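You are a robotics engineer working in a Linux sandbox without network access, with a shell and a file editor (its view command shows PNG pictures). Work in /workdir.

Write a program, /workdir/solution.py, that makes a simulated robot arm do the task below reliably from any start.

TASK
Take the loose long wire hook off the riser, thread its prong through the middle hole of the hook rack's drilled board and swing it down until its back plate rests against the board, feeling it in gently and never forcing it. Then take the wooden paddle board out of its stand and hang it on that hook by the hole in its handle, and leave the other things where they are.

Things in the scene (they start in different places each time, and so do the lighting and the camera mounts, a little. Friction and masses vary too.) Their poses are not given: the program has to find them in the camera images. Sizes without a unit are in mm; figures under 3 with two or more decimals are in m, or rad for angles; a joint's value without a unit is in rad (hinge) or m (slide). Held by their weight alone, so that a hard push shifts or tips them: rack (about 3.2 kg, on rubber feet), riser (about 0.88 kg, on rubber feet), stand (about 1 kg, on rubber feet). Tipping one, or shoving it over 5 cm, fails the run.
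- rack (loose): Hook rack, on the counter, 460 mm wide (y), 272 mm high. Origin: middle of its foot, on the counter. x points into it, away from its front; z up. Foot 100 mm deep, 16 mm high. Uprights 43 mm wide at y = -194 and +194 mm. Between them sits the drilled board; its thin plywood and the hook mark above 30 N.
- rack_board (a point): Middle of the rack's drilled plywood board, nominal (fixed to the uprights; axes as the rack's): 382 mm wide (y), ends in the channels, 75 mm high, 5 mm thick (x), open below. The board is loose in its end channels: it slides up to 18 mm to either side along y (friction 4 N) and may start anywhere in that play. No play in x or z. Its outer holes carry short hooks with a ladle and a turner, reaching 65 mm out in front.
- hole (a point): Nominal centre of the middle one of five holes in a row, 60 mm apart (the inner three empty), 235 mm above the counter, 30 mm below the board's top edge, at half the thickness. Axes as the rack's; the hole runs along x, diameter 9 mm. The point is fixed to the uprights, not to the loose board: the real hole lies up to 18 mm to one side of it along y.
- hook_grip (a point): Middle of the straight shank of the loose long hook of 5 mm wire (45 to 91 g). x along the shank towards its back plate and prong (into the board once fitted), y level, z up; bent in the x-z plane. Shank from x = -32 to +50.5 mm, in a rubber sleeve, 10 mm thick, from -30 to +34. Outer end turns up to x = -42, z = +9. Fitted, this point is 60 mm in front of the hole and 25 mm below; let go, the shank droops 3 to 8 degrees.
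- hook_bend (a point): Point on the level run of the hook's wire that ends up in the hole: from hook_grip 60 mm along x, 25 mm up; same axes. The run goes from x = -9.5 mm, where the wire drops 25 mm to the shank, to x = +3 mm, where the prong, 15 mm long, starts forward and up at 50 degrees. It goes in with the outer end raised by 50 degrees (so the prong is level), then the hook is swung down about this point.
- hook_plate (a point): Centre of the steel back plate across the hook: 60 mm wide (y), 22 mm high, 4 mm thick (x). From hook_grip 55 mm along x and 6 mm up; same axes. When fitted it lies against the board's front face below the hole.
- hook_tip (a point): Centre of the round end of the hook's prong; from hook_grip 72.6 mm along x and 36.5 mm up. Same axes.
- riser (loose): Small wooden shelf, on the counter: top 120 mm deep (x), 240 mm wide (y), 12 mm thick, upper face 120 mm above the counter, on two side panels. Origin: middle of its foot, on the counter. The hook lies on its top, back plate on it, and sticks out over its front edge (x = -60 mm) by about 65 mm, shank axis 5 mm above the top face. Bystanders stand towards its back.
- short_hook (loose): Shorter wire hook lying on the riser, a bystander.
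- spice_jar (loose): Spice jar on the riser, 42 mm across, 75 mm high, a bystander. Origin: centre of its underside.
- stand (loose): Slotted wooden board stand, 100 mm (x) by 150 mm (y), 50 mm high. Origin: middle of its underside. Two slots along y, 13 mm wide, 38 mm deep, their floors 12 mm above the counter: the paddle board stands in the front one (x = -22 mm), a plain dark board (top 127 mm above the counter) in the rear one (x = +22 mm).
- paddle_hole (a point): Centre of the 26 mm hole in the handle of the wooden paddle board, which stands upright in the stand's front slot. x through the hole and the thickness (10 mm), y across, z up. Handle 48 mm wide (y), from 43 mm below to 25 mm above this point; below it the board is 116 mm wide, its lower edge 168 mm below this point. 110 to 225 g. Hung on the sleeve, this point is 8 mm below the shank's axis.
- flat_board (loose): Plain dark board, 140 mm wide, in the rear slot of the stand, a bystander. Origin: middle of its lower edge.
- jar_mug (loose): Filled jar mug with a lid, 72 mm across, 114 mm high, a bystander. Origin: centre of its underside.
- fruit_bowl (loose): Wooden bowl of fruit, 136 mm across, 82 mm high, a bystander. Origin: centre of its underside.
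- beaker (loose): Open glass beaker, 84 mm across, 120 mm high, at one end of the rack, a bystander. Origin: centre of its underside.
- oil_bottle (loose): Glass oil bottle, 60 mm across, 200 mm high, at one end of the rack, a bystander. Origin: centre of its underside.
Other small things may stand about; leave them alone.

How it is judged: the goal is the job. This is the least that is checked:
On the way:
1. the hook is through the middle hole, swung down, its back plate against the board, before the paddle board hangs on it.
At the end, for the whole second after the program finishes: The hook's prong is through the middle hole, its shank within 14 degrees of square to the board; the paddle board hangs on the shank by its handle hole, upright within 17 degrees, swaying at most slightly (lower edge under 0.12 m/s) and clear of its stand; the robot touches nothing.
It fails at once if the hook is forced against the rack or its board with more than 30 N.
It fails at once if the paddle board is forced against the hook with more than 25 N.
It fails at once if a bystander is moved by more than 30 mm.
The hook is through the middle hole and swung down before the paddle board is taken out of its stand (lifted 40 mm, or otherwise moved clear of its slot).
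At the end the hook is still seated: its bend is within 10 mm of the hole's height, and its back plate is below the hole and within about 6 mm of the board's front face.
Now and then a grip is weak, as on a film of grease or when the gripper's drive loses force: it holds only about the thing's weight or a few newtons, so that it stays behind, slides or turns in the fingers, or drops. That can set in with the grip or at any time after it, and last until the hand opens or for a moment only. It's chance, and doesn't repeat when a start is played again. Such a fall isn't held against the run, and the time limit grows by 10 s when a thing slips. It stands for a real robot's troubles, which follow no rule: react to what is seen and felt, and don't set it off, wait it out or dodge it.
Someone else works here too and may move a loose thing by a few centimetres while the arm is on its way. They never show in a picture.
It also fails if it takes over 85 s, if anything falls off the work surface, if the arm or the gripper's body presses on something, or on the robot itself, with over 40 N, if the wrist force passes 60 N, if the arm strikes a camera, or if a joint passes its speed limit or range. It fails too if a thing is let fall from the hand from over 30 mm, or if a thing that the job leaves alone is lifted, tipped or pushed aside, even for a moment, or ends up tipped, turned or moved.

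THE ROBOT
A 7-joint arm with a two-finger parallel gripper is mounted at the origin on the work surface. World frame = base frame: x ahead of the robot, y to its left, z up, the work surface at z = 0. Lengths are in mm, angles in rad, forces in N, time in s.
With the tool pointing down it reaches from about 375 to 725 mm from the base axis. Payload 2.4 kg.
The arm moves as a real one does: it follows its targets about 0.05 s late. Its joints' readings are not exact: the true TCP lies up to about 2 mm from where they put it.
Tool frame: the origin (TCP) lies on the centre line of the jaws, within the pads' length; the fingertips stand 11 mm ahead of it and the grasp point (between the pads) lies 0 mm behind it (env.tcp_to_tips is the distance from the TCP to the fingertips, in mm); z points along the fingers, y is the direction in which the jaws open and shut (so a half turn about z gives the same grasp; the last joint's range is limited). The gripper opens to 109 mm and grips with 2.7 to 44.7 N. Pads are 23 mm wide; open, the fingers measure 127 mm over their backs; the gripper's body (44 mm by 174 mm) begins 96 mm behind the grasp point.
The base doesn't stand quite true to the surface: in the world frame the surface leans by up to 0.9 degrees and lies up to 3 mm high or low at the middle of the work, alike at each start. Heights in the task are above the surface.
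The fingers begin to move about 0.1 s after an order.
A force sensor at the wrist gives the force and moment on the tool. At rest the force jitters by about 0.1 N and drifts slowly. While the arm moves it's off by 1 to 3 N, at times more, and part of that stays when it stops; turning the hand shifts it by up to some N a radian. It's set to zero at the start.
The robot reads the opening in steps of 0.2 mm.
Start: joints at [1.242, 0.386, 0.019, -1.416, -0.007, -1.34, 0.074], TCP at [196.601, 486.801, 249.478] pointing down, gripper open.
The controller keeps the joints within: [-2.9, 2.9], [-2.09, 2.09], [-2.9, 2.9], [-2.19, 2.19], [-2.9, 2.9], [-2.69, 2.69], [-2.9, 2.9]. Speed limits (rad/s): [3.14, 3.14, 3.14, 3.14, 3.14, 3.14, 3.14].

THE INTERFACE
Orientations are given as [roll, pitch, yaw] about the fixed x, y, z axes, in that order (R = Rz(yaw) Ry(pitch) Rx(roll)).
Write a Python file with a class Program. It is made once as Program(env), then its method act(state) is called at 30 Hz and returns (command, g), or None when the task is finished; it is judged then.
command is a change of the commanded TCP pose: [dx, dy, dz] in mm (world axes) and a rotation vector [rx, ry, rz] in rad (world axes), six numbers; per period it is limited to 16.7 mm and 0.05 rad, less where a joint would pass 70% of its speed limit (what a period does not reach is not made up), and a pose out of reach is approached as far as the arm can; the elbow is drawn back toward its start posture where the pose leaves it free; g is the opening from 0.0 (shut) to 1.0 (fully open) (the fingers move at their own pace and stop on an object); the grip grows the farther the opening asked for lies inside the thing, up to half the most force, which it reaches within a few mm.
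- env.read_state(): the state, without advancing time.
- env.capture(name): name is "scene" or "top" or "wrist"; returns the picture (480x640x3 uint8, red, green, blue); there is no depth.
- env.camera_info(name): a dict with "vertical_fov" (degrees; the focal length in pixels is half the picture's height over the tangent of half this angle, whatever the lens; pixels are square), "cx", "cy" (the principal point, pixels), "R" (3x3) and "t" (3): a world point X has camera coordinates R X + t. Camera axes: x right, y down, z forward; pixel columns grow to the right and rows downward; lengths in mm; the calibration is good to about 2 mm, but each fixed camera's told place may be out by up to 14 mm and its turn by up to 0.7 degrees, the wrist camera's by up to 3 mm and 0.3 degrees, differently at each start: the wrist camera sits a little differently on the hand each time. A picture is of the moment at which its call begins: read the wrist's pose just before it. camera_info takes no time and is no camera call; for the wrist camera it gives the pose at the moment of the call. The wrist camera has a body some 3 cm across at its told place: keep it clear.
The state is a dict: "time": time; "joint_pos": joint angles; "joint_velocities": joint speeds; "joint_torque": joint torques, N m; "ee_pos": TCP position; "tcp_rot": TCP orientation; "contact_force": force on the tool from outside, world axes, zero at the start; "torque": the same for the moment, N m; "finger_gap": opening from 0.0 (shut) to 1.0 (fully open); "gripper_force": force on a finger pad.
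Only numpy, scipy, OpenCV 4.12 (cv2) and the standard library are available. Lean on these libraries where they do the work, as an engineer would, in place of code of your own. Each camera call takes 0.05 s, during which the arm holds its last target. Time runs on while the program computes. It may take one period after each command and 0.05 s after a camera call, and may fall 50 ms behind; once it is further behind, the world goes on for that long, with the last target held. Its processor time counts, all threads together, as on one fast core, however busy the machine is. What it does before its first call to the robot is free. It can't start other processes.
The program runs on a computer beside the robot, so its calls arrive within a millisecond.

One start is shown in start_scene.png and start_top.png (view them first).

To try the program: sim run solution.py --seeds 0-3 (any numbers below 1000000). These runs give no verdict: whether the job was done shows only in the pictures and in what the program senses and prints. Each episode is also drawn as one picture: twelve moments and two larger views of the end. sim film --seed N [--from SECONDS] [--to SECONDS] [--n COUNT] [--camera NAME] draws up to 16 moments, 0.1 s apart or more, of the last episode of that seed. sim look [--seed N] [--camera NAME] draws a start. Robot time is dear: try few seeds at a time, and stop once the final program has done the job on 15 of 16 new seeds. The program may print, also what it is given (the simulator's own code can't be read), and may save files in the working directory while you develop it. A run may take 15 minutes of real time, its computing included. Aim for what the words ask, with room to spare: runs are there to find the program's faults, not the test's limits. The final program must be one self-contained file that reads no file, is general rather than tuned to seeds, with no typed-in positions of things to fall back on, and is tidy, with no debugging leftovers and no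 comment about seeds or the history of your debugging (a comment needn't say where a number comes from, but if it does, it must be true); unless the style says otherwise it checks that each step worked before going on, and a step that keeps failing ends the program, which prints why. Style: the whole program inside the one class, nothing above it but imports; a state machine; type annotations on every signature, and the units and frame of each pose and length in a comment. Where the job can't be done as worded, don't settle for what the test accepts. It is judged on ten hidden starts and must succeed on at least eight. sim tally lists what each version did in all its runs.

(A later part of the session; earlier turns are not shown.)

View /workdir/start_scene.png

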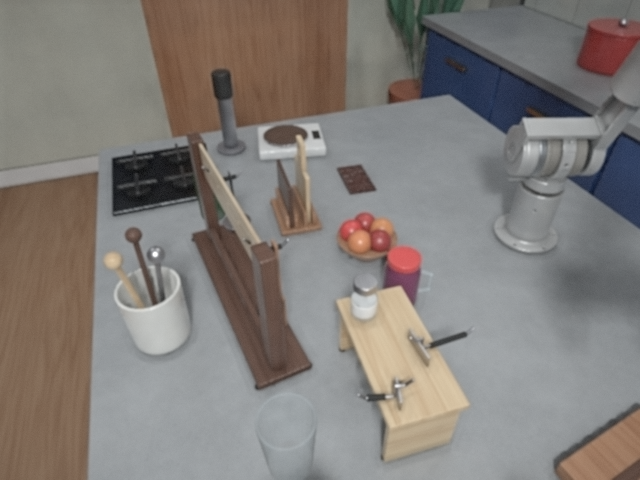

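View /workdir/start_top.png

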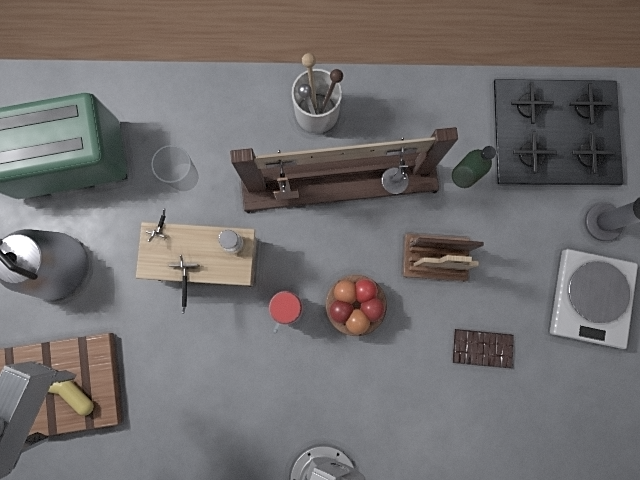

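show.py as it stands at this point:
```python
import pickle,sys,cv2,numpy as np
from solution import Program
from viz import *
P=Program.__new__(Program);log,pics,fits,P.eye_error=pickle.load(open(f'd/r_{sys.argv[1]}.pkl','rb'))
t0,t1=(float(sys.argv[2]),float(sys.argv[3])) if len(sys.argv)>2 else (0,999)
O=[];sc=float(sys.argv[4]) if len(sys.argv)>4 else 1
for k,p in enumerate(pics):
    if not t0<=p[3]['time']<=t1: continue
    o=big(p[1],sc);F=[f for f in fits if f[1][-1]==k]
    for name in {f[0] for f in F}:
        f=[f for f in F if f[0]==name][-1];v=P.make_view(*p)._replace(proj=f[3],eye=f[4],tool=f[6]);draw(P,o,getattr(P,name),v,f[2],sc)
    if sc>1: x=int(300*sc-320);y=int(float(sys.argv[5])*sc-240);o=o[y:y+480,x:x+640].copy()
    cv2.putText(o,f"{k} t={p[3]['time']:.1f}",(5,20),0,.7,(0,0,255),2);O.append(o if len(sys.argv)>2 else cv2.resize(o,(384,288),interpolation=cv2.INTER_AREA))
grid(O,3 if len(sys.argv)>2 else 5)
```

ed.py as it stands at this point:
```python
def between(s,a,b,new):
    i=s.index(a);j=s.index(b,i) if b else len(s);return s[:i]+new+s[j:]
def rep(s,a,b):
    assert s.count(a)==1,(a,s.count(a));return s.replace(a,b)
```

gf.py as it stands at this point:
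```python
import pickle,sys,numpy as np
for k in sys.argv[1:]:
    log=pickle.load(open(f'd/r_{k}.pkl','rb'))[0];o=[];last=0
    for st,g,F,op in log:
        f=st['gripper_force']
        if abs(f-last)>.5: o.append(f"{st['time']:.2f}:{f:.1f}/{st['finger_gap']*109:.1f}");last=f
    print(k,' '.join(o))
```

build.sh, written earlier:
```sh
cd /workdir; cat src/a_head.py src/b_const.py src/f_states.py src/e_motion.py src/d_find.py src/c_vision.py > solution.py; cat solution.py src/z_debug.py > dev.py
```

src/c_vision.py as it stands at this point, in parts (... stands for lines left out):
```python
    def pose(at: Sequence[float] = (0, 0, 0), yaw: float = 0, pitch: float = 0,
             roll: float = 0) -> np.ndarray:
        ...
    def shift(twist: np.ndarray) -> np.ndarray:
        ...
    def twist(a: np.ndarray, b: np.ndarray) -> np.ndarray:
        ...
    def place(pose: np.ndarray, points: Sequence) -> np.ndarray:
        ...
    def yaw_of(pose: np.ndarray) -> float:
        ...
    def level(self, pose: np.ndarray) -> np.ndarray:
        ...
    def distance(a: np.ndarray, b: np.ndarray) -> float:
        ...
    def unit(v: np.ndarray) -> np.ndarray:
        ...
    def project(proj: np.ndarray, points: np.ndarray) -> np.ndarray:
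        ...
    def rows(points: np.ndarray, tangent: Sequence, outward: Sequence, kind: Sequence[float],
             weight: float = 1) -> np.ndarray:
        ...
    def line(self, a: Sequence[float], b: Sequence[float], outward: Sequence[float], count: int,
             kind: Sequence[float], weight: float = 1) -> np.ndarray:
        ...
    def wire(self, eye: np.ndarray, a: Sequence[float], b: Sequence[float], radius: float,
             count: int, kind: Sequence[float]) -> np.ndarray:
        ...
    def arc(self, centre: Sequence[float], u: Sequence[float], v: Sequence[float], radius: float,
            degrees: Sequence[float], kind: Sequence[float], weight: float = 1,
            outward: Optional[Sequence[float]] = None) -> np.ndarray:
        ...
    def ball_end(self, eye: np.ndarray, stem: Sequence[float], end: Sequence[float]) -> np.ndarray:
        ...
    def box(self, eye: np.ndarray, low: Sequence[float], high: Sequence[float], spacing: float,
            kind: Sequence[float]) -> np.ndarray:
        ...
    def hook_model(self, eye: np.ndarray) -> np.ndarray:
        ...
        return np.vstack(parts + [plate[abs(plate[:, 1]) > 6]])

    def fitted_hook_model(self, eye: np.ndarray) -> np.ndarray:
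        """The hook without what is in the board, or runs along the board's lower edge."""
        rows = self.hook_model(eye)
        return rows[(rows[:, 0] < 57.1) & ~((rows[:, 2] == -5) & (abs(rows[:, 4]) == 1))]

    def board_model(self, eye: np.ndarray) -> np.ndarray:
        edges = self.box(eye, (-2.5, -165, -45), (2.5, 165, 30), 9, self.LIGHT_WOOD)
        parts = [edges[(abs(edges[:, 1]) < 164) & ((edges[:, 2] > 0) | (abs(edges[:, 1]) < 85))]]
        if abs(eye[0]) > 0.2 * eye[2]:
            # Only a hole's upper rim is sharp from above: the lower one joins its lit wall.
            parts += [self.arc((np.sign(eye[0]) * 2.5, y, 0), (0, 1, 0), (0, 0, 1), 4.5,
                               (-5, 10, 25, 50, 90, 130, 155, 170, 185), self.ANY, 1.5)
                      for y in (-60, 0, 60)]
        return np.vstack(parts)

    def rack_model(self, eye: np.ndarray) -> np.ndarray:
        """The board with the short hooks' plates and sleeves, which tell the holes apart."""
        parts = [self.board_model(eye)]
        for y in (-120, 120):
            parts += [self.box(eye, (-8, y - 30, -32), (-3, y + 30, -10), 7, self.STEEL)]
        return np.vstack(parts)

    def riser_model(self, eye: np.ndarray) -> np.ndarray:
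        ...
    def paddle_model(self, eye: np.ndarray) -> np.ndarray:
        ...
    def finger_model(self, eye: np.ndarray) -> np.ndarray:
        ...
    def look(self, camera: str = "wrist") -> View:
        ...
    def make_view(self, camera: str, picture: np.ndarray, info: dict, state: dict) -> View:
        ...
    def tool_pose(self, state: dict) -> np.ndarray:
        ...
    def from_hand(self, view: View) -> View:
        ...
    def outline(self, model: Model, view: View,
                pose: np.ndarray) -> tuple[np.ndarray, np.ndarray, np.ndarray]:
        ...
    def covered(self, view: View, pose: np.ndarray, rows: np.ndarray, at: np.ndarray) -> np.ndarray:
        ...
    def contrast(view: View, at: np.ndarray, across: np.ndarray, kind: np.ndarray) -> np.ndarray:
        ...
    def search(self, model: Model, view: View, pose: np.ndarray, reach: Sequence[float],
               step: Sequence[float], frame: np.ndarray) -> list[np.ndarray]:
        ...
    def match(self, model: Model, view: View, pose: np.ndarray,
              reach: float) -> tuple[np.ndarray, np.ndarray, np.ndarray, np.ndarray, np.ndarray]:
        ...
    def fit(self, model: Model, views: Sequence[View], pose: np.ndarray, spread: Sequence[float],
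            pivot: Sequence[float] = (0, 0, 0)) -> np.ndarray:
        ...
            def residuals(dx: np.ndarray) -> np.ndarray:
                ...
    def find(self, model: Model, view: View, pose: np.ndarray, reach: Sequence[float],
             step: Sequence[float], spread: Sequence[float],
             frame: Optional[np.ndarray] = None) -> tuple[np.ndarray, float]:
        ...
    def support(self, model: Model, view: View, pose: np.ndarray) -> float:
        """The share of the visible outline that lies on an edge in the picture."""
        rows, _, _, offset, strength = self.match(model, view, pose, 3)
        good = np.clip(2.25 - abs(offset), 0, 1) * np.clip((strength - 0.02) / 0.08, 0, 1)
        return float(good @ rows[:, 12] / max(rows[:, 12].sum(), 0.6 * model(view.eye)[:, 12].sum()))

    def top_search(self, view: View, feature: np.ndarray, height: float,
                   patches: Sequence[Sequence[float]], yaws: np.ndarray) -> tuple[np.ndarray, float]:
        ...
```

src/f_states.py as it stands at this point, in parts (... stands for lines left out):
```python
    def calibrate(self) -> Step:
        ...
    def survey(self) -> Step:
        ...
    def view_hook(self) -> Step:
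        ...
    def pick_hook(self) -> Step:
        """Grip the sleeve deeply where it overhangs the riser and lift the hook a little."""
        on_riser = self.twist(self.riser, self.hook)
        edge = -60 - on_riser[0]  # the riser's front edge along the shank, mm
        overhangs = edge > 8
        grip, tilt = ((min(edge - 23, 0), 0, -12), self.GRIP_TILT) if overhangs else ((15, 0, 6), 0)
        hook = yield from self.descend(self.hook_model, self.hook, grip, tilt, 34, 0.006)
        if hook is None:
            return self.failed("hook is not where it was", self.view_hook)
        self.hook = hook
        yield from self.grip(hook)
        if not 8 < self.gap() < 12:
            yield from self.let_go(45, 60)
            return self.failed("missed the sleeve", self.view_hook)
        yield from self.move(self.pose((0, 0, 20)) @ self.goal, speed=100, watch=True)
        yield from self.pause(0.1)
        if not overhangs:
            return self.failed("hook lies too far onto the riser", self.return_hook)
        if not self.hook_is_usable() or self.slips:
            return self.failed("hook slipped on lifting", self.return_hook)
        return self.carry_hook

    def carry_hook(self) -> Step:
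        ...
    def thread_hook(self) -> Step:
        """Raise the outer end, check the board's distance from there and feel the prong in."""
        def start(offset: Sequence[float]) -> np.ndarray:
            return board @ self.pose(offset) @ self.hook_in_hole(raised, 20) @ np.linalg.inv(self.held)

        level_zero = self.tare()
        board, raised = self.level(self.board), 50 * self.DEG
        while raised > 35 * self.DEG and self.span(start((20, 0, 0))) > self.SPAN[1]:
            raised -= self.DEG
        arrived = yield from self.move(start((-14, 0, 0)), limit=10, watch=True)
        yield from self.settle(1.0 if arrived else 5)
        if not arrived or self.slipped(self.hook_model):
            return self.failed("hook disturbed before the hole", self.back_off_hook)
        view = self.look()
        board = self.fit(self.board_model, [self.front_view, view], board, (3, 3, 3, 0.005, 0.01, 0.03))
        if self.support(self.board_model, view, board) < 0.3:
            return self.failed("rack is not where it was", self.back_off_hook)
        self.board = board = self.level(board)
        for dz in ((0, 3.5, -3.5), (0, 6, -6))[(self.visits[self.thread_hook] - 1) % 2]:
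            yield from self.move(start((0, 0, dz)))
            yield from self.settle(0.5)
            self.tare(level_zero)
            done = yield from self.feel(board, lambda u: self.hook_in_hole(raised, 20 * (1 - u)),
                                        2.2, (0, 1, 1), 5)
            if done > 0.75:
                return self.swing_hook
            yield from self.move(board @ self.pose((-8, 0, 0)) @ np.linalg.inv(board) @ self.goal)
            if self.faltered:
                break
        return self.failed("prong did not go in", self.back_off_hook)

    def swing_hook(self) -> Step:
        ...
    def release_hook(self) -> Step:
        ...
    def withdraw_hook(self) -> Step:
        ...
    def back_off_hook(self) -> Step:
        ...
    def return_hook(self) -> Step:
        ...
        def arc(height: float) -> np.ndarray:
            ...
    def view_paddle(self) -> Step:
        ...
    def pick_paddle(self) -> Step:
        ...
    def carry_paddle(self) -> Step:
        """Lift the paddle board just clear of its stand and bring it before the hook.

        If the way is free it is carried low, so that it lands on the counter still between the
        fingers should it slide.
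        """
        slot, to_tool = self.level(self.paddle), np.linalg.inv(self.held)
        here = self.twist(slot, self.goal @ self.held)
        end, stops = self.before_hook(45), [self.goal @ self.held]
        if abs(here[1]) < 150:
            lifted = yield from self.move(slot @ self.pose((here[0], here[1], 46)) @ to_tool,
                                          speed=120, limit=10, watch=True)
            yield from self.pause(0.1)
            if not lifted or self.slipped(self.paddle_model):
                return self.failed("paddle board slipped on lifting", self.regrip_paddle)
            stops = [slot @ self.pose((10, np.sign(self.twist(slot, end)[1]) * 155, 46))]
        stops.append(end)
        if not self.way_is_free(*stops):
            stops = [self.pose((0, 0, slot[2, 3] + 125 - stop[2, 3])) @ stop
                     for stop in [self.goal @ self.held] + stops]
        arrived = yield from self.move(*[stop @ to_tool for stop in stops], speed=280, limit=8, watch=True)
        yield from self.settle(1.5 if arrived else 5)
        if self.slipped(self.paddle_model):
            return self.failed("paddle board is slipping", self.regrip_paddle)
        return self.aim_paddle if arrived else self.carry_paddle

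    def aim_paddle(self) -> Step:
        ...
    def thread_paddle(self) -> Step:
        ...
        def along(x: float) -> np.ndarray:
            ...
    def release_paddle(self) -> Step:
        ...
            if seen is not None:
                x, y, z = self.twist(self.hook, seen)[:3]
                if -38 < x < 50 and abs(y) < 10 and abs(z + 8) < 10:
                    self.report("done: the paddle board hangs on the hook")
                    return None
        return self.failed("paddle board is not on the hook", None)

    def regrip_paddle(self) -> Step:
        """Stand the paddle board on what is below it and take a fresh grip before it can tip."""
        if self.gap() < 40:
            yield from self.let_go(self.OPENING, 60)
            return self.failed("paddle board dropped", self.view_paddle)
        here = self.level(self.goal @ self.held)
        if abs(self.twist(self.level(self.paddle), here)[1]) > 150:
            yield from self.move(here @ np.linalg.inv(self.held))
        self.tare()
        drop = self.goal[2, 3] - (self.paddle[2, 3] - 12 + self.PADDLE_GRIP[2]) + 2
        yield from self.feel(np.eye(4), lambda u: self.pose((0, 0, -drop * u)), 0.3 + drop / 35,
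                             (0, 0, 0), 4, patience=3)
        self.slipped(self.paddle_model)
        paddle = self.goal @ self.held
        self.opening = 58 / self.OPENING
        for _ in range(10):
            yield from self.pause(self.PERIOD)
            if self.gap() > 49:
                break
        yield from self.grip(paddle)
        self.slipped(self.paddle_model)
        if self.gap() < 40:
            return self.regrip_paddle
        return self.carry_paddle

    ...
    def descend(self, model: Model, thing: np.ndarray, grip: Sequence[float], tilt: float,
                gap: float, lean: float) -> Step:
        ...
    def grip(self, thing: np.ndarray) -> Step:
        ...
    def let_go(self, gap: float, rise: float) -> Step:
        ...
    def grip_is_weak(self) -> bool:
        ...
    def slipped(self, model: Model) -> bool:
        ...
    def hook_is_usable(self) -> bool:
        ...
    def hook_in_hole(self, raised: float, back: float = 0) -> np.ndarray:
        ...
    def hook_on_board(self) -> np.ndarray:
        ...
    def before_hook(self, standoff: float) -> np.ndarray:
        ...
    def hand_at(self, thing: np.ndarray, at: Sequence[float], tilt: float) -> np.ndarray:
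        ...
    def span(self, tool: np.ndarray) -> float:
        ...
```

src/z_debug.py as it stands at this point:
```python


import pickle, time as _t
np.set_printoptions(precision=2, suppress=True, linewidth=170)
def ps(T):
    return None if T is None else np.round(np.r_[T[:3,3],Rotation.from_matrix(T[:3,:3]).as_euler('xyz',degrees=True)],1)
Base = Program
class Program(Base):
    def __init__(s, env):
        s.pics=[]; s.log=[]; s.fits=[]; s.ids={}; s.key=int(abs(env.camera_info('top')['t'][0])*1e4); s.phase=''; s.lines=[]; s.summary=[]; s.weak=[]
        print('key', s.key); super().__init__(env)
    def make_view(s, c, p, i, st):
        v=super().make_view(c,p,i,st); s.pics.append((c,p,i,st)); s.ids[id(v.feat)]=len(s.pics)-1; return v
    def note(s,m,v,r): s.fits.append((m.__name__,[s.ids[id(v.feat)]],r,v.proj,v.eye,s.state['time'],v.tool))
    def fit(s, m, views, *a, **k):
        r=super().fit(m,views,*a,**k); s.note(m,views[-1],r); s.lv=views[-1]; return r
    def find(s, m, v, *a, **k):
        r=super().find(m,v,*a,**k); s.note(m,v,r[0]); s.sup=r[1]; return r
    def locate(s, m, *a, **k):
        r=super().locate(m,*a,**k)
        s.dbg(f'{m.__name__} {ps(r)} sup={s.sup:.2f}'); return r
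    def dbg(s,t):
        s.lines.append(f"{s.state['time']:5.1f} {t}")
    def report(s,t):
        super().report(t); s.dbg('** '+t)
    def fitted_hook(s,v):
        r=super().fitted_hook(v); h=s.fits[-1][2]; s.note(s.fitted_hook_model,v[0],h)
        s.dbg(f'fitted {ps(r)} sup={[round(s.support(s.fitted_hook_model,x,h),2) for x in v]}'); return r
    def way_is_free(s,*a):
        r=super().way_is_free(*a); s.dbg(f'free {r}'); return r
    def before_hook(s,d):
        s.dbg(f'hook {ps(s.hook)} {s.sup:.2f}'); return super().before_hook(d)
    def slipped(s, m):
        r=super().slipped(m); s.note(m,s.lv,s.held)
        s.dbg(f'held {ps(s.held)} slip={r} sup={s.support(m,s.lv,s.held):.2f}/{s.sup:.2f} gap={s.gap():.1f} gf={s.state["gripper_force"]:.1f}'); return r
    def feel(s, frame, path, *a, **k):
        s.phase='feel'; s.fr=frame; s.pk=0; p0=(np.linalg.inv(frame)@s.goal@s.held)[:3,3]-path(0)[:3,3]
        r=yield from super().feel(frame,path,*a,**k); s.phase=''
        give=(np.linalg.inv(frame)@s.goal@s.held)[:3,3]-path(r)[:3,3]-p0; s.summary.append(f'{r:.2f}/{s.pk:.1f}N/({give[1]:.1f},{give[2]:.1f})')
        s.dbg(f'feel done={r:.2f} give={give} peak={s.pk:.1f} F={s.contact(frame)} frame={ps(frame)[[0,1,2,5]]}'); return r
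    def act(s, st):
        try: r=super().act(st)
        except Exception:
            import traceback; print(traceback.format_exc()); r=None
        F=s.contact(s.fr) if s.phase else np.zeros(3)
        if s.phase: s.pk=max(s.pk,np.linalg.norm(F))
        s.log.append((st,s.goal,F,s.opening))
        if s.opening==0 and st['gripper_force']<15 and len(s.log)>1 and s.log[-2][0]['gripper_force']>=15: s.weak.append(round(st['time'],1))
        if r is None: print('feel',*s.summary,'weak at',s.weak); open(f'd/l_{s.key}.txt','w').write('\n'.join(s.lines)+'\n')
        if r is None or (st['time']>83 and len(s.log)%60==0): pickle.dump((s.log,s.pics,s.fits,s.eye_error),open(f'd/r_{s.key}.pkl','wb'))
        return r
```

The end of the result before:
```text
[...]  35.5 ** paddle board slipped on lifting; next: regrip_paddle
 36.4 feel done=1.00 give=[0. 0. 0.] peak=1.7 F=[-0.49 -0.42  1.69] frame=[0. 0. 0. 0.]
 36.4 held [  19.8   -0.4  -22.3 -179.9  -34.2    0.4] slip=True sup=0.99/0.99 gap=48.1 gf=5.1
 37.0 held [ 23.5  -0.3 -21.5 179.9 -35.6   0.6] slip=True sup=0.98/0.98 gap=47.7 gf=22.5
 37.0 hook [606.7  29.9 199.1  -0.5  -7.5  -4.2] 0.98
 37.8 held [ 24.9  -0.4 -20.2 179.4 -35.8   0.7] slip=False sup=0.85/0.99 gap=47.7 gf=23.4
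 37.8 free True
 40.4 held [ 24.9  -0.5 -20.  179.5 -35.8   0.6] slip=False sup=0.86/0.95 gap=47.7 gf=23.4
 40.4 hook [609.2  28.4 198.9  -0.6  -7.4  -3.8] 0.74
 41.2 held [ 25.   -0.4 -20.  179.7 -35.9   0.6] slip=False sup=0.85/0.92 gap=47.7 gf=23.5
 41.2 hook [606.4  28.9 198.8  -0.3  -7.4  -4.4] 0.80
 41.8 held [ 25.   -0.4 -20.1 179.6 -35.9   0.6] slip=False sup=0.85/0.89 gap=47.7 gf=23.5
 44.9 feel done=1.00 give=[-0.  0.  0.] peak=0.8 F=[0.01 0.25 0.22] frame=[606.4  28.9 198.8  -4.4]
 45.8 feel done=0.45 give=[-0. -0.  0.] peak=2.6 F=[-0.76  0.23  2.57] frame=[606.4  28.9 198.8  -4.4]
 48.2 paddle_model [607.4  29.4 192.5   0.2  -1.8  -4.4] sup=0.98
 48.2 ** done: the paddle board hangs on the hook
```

```bash
cd /workdir; python3 show.py 67224 13 20; cp m.png a.png;  python3 show.py 67224 36 42; python3 -c "
import cv2,numpy as np
cv2.imwrite('m.png',np.vstack([cv2.imread('a.png')[:480],cv2.imread('m.png')]))"; cat d/l_274148.txt d/l_261878.txt
```

View /workdir/m.png

```text
  5.3 hook_model [ 405.1 -260.1  123.5   -0.3   -0.3   -6.2] sup=0.96
  5.3 riser_model [ 484.9 -270.   119.3    0.4    0.3   -7.3] sup=0.89
  6.2 hook_model [ 405.1 -260.8  124.7    0.2   -0.4   -6. ] sup=0.96
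  7.4 hook_model [ 405.  -261.   124.9    0.2   -0.4   -6. ] sup=0.94
  8.7 held [  7.7  -0.2  -9.9 178.9 -25.4   0.9] slip=False sup=0.90/0.93 gap=8.7 gf=22.4
 11.8 held [  7.9   0.1  -9.8 179.6 -25.3   0.5] slip=False sup=0.78/0.75 gap=8.7 gf=22.4
 11.8 rack_model [655.7  52.7 234.1  -0.   -0.4   3.2] sup=0.89
 14.6 held [   8.2    0.    -9.9 -179.3  -25.1    0.2] slip=False sup=0.84/0.87 gap=8.7 gf=22.4
 18.3 feel done=1.00 give=[0.   0.06 0.72] peak=3.2 F=[-0.09 -0.14  0.65] frame=[656.3  52.9 233.5   3.5]
 21.8 feel done=1.00 give=[ 0.   -0.16  0.6 ] peak=3.5 F=[-0.32  0.12 -0.12] frame=[656.3  52.9 233.5   3.5]
 22.1 feel done=0.13 give=[-0.   -0.01  0.  ] peak=3.5 F=[-3.73 -0.07 -0.65] frame=[656.3  52.9 233.5   3.5]
 22.1 held [  8.    0.  -10.1 179.9 -25.    0.8] slip=False sup=0.67/0.70 gap=8.7 gf=22.4
 25.2 rack_model [655.4  53.6 234.3  -0.2  -0.4   3.2] sup=0.80
 25.2 fitted [595.7  47.9 199.   -3.5  -5.9   3.6] sup=[0.84, 0.7]
 25.2 ** hook fitted
 27.1 paddle_model [463.4 263.2 180.5   0.1   1.3  -5.7] sup=0.95
 28.0 paddle_model [463.3 263.6 179.    0.1   1.1  -5.5] sup=0.70
 29.1 paddle_model [463.8 263.1 179.7  -0.    1.1  -5.6] sup=0.95
 30.1 hook [595.7  47.9 199.   -3.5  -5.9   3.6] 0.95
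 30.9 held [  6.2   0.1 -14.9 179.9 -31.    0. ] slip=False sup=0.87/0.86 gap=47.9 gf=22.3
 30.9 free True
 33.2 held [  6.3   0.1 -15.  179.8 -31.    0.2] slip=False sup=0.90/0.90 gap=47.9 gf=22.3
 33.2 hook [597.   47.6 198.7  -3.1  -5.8   3.8] 0.75
 34.3 held [  6.4   0.1 -15.  179.8 -31.    0.1] slip=False sup=0.90/0.90 gap=47.9 gf=22.3
 34.3 hook [596.7  47.7 198.3  -3.7  -5.7   3.9] 0.79
 34.7 held [  6.4   0.2 -15.2 179.9 -30.9   0. ] slip=False sup=0.91/0.91 gap=47.9 gf=22.3
 37.9 feel done=1.00 give=[-0.  0.  0.] peak=0.7 F=[ 0.09 -0.1   0.01] frame=[596.7  47.7 198.3   3.5]
 38.6 feel done=0.37 give=[-0.   -0.01  0.  ] peak=2.7 F=[-0.86 -0.14  2.99] frame=[596.7  47.7 198.3   3.5]
 41.0 paddle_model [598.3  47.9 192.3   0.7  -1.1   2.7] sup=1.00
 41.0 ** done: the paddle board hangs on the hook
  4.2 hook_model [407.5 297.8 123.4  -0.2   0.1  -5.8] sup=0.89
  4.2 riser_model [484.7 270.4 117.2  -0.2   0.5  -8.5] sup=0.81
  5.2 hook_model [407.6 297.2 124.2  -0.4   0.1  -5.9] sup=0.88
  6.5 hook_model [407.7 296.9 124.3  -0.4  -0.   -5.9] sup=0.91
  7.7 held [  8.3   0.   -8.9 179.8 -29.8   0.1] slip=False sup=0.95/0.96 gap=8.9 gf=22.3
 11.2 held [  8.3   0.1  -8.9 179.2 -29.6   0.1] slip=False sup=0.89/0.86 gap=8.9 gf=22.3
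 11.2 rack_model [676.2  -8.2 233.7   0.2   0.4   3.4] sup=0.75
 14.0 held [   8.4   -0.1   -8.6 -179.6  -29.6    0.1] slip=False sup=0.94/0.92 gap=8.9 gf=22.3
 17.7 feel done=1.00 give=[-0.    0.03  0.28] peak=1.8 F=[-0.21 -0.66  1.38] frame=[675.9  -8.2 234.    3.5]
 21.1 feel done=1.00 give=[-0.01 -0.17  0.53] peak=3.6 F=[-0.02  0.09  0.09] frame=[675.9  -8.2 234.    3.5]
 21.4 feel done=0.15 give=[0.   0.04 0.  ] peak=3.2 F=[-3.44  0.39 -0.54] frame=[675.9  -8.2 234.    3.5]
 21.4 held [   8.2    0.    -8.8 -180.   -29.5    0.2] slip=False sup=0.77/0.76 gap=8.9 gf=22.3
 25.1 rack_model [676.7  -7.9 233.1   0.2   0.7   3.5] sup=0.71
 25.1 fitted [615.6 -12.3 202.8   0.5  -1.5   3.9] sup=[0.74, 0.77]
 25.1 ** hook fitted
 27.5 paddle_model [ 477.2 -250.4  182.7    0.3    0.4   -8.8] sup=1.00
 28.5 paddle_model [ 477.4 -250.2  181.5    0.3    0.4   -8.7] sup=0.93
 29.6 paddle_model [ 477.  -250.8  182.    -0.     0.4   -8.8] sup=1.00
 30.6 hook [615.6 -12.3 202.8   0.5  -1.5   3.9] 1.00
 31.4 held [   6.1   -0.4  -14.5 -179.   -30.4   -0.1] slip=False sup=0.95/0.95 gap=47.9 gf=22.3
 31.4 free True
 33.5 held [   6.1   -0.4  -14.5 -178.9  -30.4   -0.2] slip=False sup=0.95/0.95 gap=47.9 gf=22.3
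 33.5 hook [615.2 -13.3 202.8   0.6  -1.5   3.4] 0.79
 34.2 held [   6.1   -0.4  -14.5 -178.9  -30.4   -0.1] slip=False sup=0.95/0.95 gap=47.9 gf=22.3
 34.2 hook [615.7 -13.1 202.4  -0.1  -1.4   3.7] 0.73
 35.0 held [   6.1   -0.5  -14.5 -178.8  -30.4   -0.2] slip=False sup=0.93/0.93 gap=47.9 gf=22.3
 38.1 feel done=1.00 give=[-0.  0. -0.] peak=0.6 F=[0.21 0.02 0.05] frame=[615.7 -13.1 202.4   3.7]
 39.1 feel done=0.54 give=[ 0.    0.01 -0.  ] peak=2.8 F=[-0.81  0.22  2.66] frame=[615.7 -13.1 202.4   3.7]
 41.5 paddle_model [617.4 -13.1 195.2  -0.1  -1.6   2.8] sup=1.00
 41.5 ** done: the paddle board hangs on the hook
```

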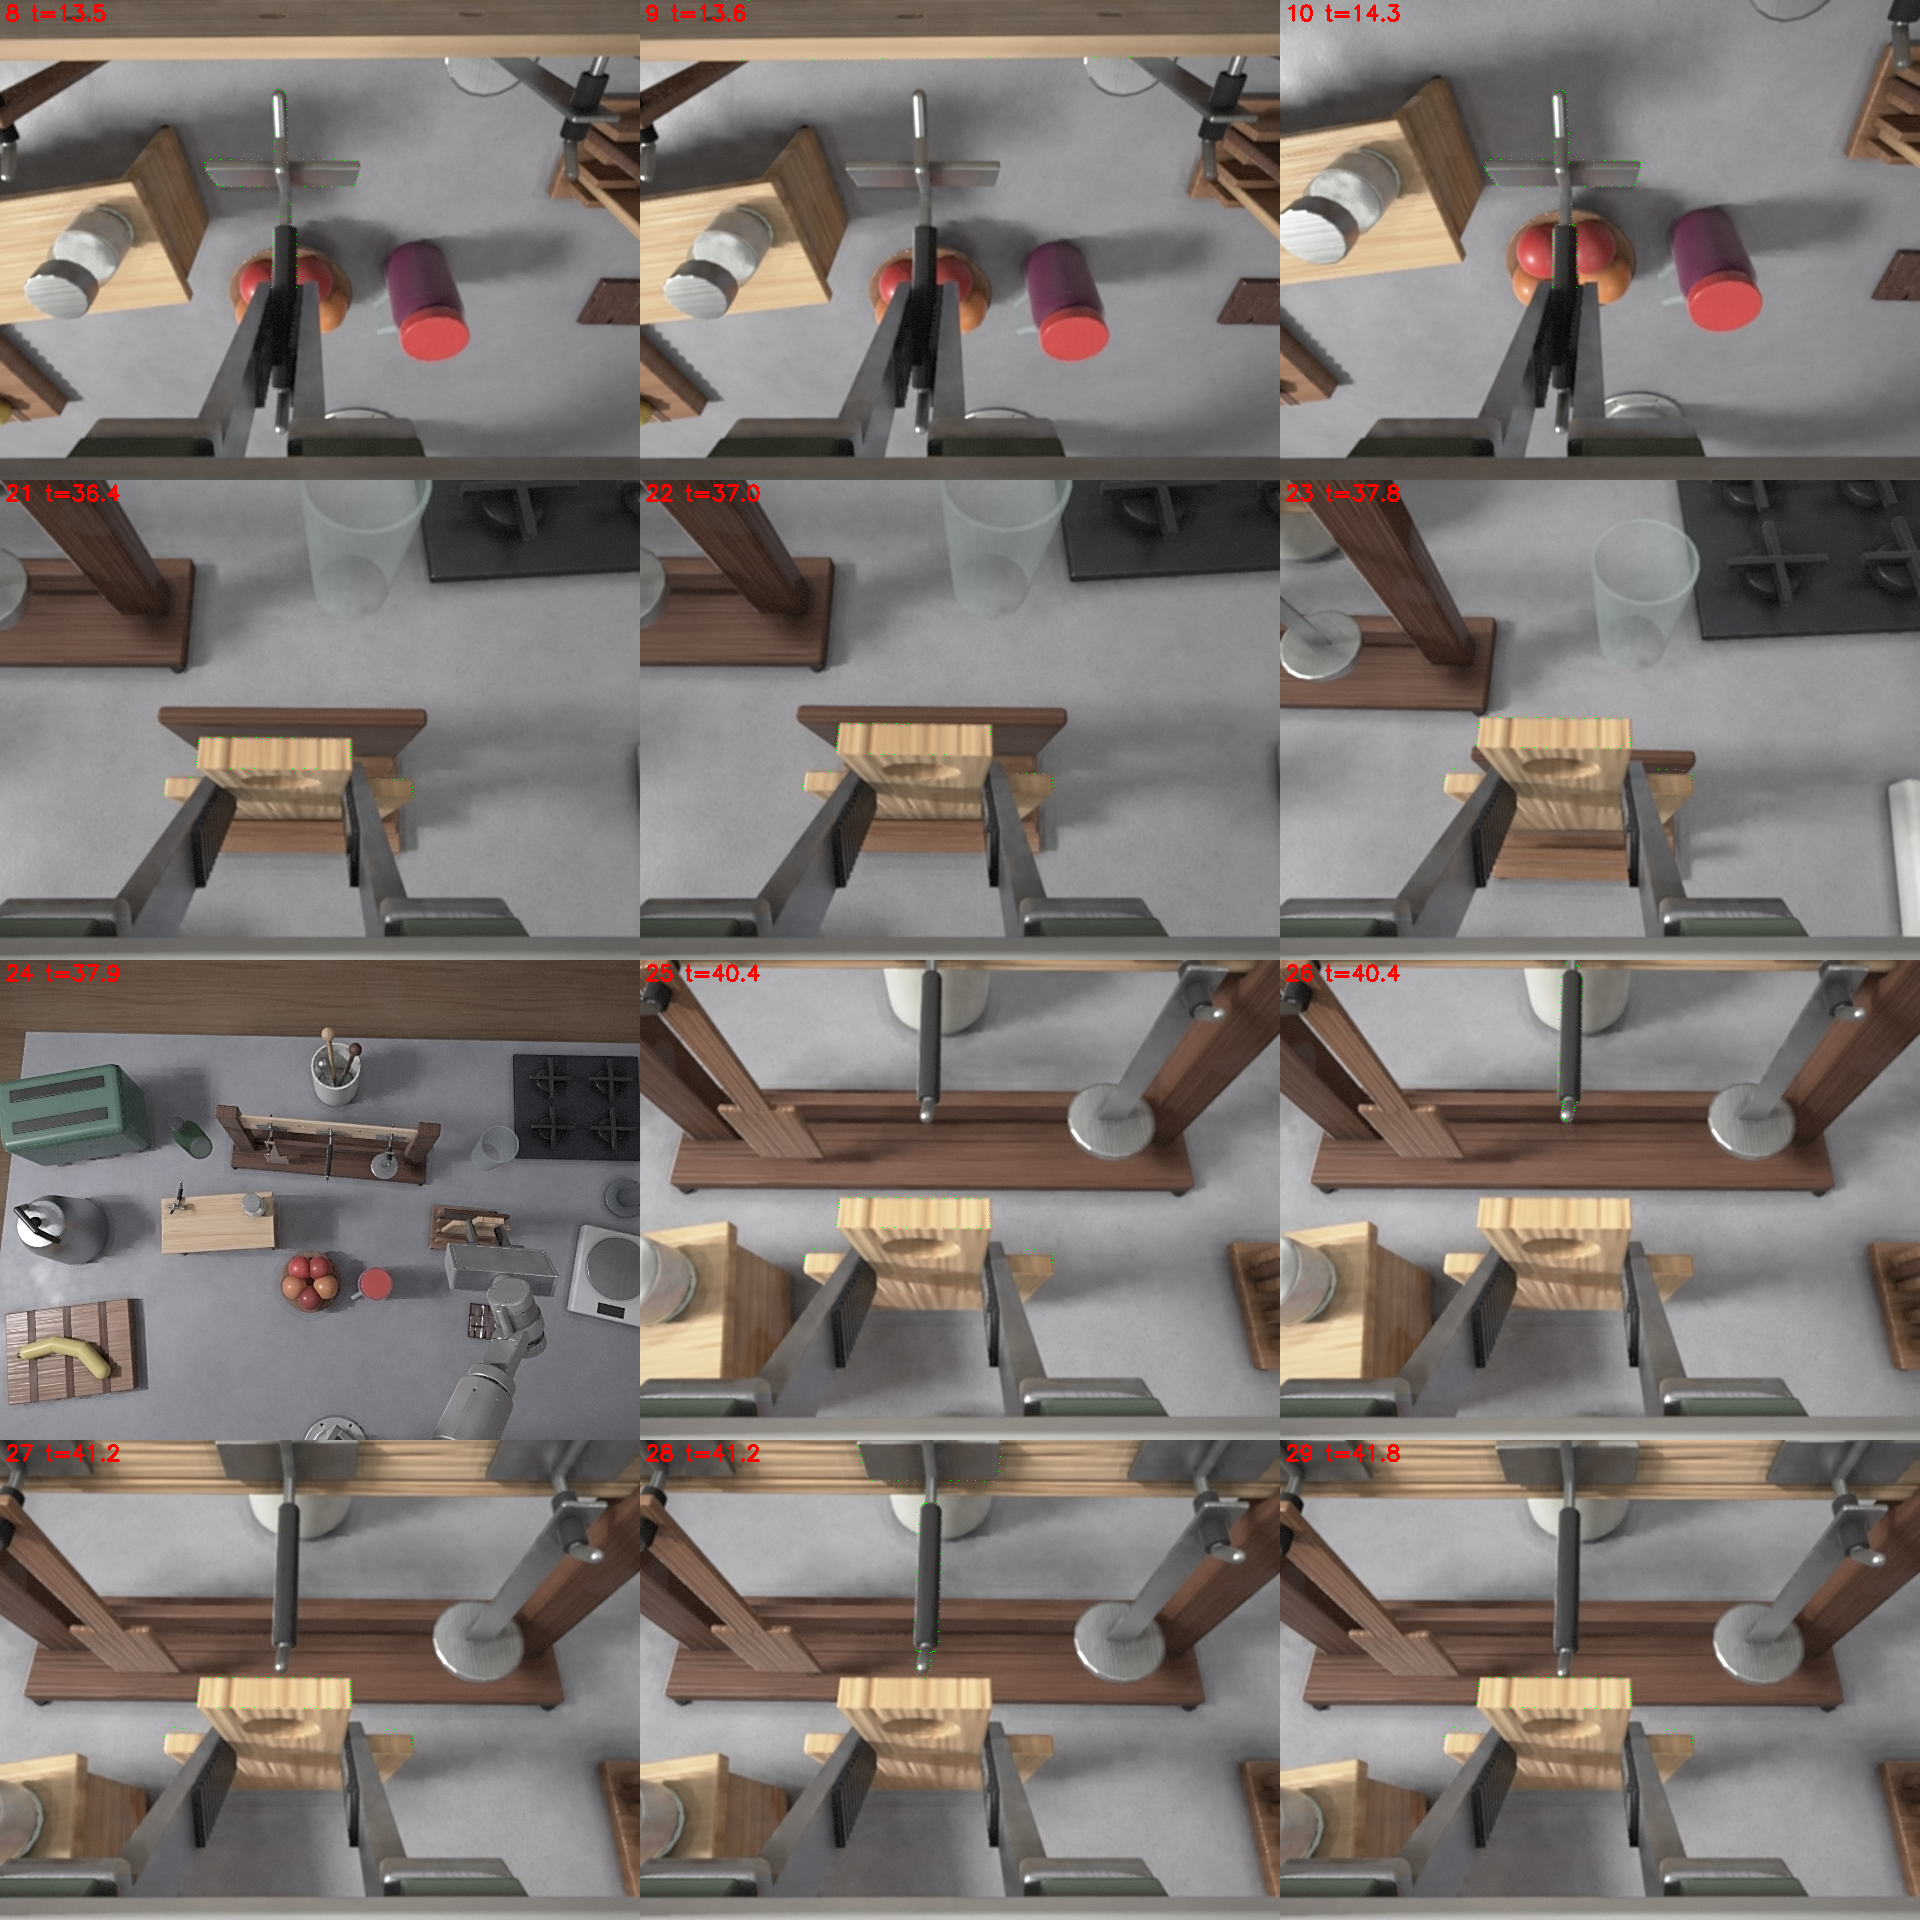

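```bash
cd /workdir; python3 - <<'E'
from ed import *
s=open('src/c_vision.py').read()
s=between(s,"    def board_model","    def rack_model",'''    def board_top_model(self, eye: np.ndarray) -> np.ndarray:
        """The front edge of the board's top, as seen from above and behind."""
        return self.line((-2.5, -90, 30), (-2.5, 90, 30), (-1, 0, 0), 30, self.LIGHT_WOOD)

    def board_model(self, eye: np.ndarray) -> np.ndarray:
        """The board's long edges, its three inner holes and the short hooks' back plates."""
        if eye[0] > 0:
            return self.board_top_model(eye)
        parts = [self.line((2.5, -165, 30), (2.5, 165, 30), (0, 0, 1), 36, self.LIGHT_WOOD),
                 self.line((-2.5, -85, -45), (-2.5, 85, -45), (0, 0, -1), 18, self.LIGHT_WOOD)]
        # Only a hole's upper rim is sharp from above: the lower one joins its lit wall.
        parts += [self.arc((-2.5, y, 0), (0, 1, 0), (0, 0, 1), 4.5,
                           (-5, 10, 25, 50, 90, 130, 155, 170, 185), self.ANY, 1.5) for y in (-60, 0, 60)]
        return np.vstack(parts)

''')
s=between(s,"    def board_top_model","        parts = [self.line((2.5, -165",'''    def board_model(self, eye: np.ndarray) -> np.ndarray:
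        """The board's long edges and inner holes; from behind, only the front edge of its top."""
        if eye[0] > 0:
            return self.line((-2.5, -90, 30), (-2.5, 90, 30), (-1, 0, 0), 30, self.LIGHT_WOOD)
''')
s=rep(s,"short hooks' plates and sleeves, which","short hooks' back plates, which")
s=rep(s,"""        return float(good @ rows[:, 12] / max(rows[:, 12].sum(), 0.6 * model(view.eye)[:, 12].sum()))""","""        whole = model(self.place(np.linalg.inv(pose), view.eye))[:, 12].sum()
        return float(good @ rows[:, 12] / max(rows[:, 12].sum(), 0.6 * whole))""")
open('src/c_vision.py','w').write(s)
s=open('src/f_states.py').read()
s=rep(s,"if self.support(self.board_model, view, board) < 0.3:","if self.support(self.board_model, view, board) < 0.5:")
s=rep(s,"if not 8 < self.gap() < 12:","if not 7 < self.gap() < 12:")
s=rep(s,"""        for dz in ((0, 3.5, -3.5), (0, 6, -6))[(self.visits[self.thread_hook] - 1) % 2]:
            yield from self.move(start((0, 0, dz)))""","""        step = 3.5 if self.visits[self.thread_hook] % 2 else 6
        for dz in (0, step, -step):
            yield from self.move(start((0, 0, self.AIM_HIGH + dz)))""")
s=between(s,"    def regrip_paddle","        self.slipped(self.paddle_model)\n        paddle = self.goal",'''    def regrip_paddle(self) -> Step:
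        """Set the paddle board down and take a fresh grip: outside its slot, before it can tip."""
        if self.gap() < 40:
            yield from self.let_go(self.OPENING, 60)
            return self.failed("paddle board dropped", self.view_paddle)
        here = self.level(self.goal @ self.held)
        x, y, height = self.twist(self.level(self.paddle), here)[:3]
        over_slot = abs(y) < 10
        if over_slot:
            yield from self.move(self.paddle @ self.pose((0, 0, height)) @ np.linalg.inv(self.held))
        elif abs(y) > 150:
            height += 12
            yield from self.move(here @ np.linalg.inv(self.held))
        self.tare()
        yield from self.feel(np.eye(4), lambda u: self.pose((0, 0, -(height + 2) * u)),
                             0.3 + max(height, 0) / 35, (0, 0, 0), 3, patience=3)
        if over_slot:
            yield from self.let_go(self.OPENING, 60)
            return self.view_paddle
''')
s=rep(s,"x, y, height = self.twist(self.level(self.paddle), here)[:3]","y, height = self.twist(self.level(self.paddle), here)[1:3]")
open('src/f_states.py','w').write(s)
s=open('src/b_const.py').read()
s=rep(s,"    FIRM = 15","    AIM_HIGH = 1.3  # mm above the hole as seen; without it the wire rubs the hole's lower rim\n    FIRM = 15")
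open('src/b_const.py','w').write(s)
s=open('src/z_debug.py').read()
s=rep(s,"        F=s.contact(s.fr)","""        if s.opening==0 and st['gripper_force']>15 and s.t0 is None: s.t0=st['time']
        if s.opening>0:
            if s.t0 is not None and s.act_inj: s.inj=None; s.act_inj=False
            s.t0=None
        if r is not None and s.inj and s.t0 is not None and (s.inj[0]=='p')==s.hook_fitted and s.inj[1]<st['time']-s.t0<s.inj[1]+s.inj[2]:
            s.act_inj=True; r=(r[0],s.inj[3]/109)
        F=s.contact(s.fr)""")
s=rep(s,"        print('key', s.key)","        s.t0=None; s.act_inj=False; s.inj=eval(open('inj.txt').read()).get(s.key)\n        print('key', s.key, s.inj)")
open('src/z_debug.py','w').write(s)
E
sh build.sh; echo "{348040:('h',2.0,99,9.9),85191:('h',2.0,0.25,10.6),79661:('p',2.0,99,48.1)}" > inj.txt; sim run dev.py --seeds 1-3 | grep -v drawn; python3 gf.py 348040 85191 79661; grep held d/l_{348040,85191,79661}.txt
```

```text
seed 1: ran (39.58 s, 1.71 s of it while the program computed)
  peaks (forces smoothed over 0.04 s; joint_speed as a share of its limit): {'wrist_N': 1.63, 'joint_speed': 0.3}
  printed:
    key 348040 ('h', 2.0, 99, 9.9)
      9.2 s: hook is slipping; next: return_hook
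     23.7 s: hook not found on the riser; next: survey
     30.9 s: hook not found on the riser; next: survey
     38.1 s: hook not found on the riser; next: survey
     38.1 s: what is needed next is nowhere to be picked up; giving up
    feel 1.00/1.4N/(0.0,0.0) weak at [8.8]
seed 2: ran (18.99 s, 1.69 s of it while the program computed)
  peaks (forces smoothed over 0.04 s; joint_speed as a share of its limit): {'wrist_N': 1.7, 'joint_speed': 0.32}
  printed:
    key 85191 ('h', 2.0, 0.25, 10.6)
      9.5 s: hook is slipping; next: return_hook
     11.2 s: hook dropped; next: view_hook
     13.2 s: hook not found on the riser; next: survey
     16.6 s: no hook on the riser; next: survey
     16.6 s: no hook on the riser; next: survey
     16.6 s: what is needed next is nowhere to be picked up; giving up
    feel weak at [9.1]
seed 3: ran (52.14 s, 0.92 s of it while the program computed)
  peaks (forces smoothed over 0.04 s; joint_speed as a share of its limit): {'wrist_N': 5.65, 'joint_speed': 0.46}; upsets: ['rack was moved 25 mm at 10.3 s']
  printed:
    key 79661 ('p', 2.0, 99, 48.1)
     24.4 s: hook fitted
     32.7 s: paddle board is slipping; next: regrip_paddle
     39.9 s: paddle board dropped; next: view_paddle
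     43.1 s: paddle board is not where it was; next: view_paddle
     45.0 s: paddle board is not where it was; next: view_paddle
     47.0 s: paddle board is not where it was; next: view_paddle
     48.9 s: paddle board is not where it was; next: view_paddle
     50.8 s: paddle board is not where it was; next: view_paddle
     50.8 s: giving up: view_paddle keeps failing
    feel 1.00/0.5N/(0.0,-0.0) 1.00/2.2N/(0.0,0.1) 0.06/4.1N/(0.0,0.0) 1.00/0.7N/(0.0,0.0) weak at [32.3]
3 run
348040 6.69:22.4/8.9 8.84:4.4/9.4 8.88:1.9/9.6 8.91:1.0/9.9 9.04:0.0/9.9
85191 6.95:22.4/8.9 9.10:1.5/9.6 9.13:0.0/10.1 9.20:0.8/10.5 9.23:0.0/10.5
79661 8.00:22.4/8.7 21.47:0.0/10.5 29.86:22.4/47.9 32.33:9.4/47.9 32.36:1.5/48.1 32.39:0.3/48.1
d/l_348040.txt:  7.3 held [  5.9  -0.1 -10.2 179.8 -29.8   0.3] slip=False sup=0.98/0.97 gap=8.9 gf=22.3
d/l_348040.txt:  9.2 held [  5.9  -0.1 -10.2 179.8 -29.8   0.3] slip=True sup=0.18/0.33 gap=9.9 gf=0.0
d/l_85191.txt:  7.5 held [  6.5   0.1  -9.7 179.7 -29.8   0.3] slip=False sup=0.94/0.96 gap=8.9 gf=22.3
d/l_85191.txt:  9.5 held [  6.5   0.1  -9.7 179.7 -29.8   0.3] slip=True sup=0.18/0.29 gap=1.4 gf=0.0
d/l_79661.txt:  8.6 held [  8.1  -0.1  -9.7 179.9 -28.9   0.2] slip=False sup=0.93/0.93 gap=8.7 gf=22.4
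d/l_79661.txt: 11.6 held [  8.    0.   -9.7 179.9 -28.7   0. ] slip=False sup=0.92/0.91 gap=8.7 gf=22.4
d/l_79661.txt: 14.2 held [   8.1   -0.1   -9.7 -179.2  -28.5   -0. ] slip=False sup=0.90/0.88 gap=8.7 gf=22.4
d/l_79661.txt: 21.2 held [   7.9   -0.    -9.7 -179.5  -28.6   -0. ] slip=False sup=0.69/0.60 gap=8.7 gf=22.4
d/l_79661.txt: 30.8 held [   6.3   -0.2  -14.9 -179.9  -31.    -0. ] slip=False sup=0.94/0.95 gap=47.9 gf=22.3
d/l_79661.txt: 32.7 held [   6.3   -0.2  -14.9 -179.9  -31.    -0. ] slip=True sup=0.03/0.45 gap=48.1 gf=0.0
d/l_79661.txt: 37.2 held [   6.3   -0.2  -14.9 -179.9  -31.    -0. ] slip=True sup=0.06/0.27 gap=48.1 gf=0.0
d/l_79661.txt: 38.1 held [   6.3    0.   -14.8 -179.9  -31.    -0. ] slip=True sup=0.08/0.25 gap=0.5 gf=0.0
```

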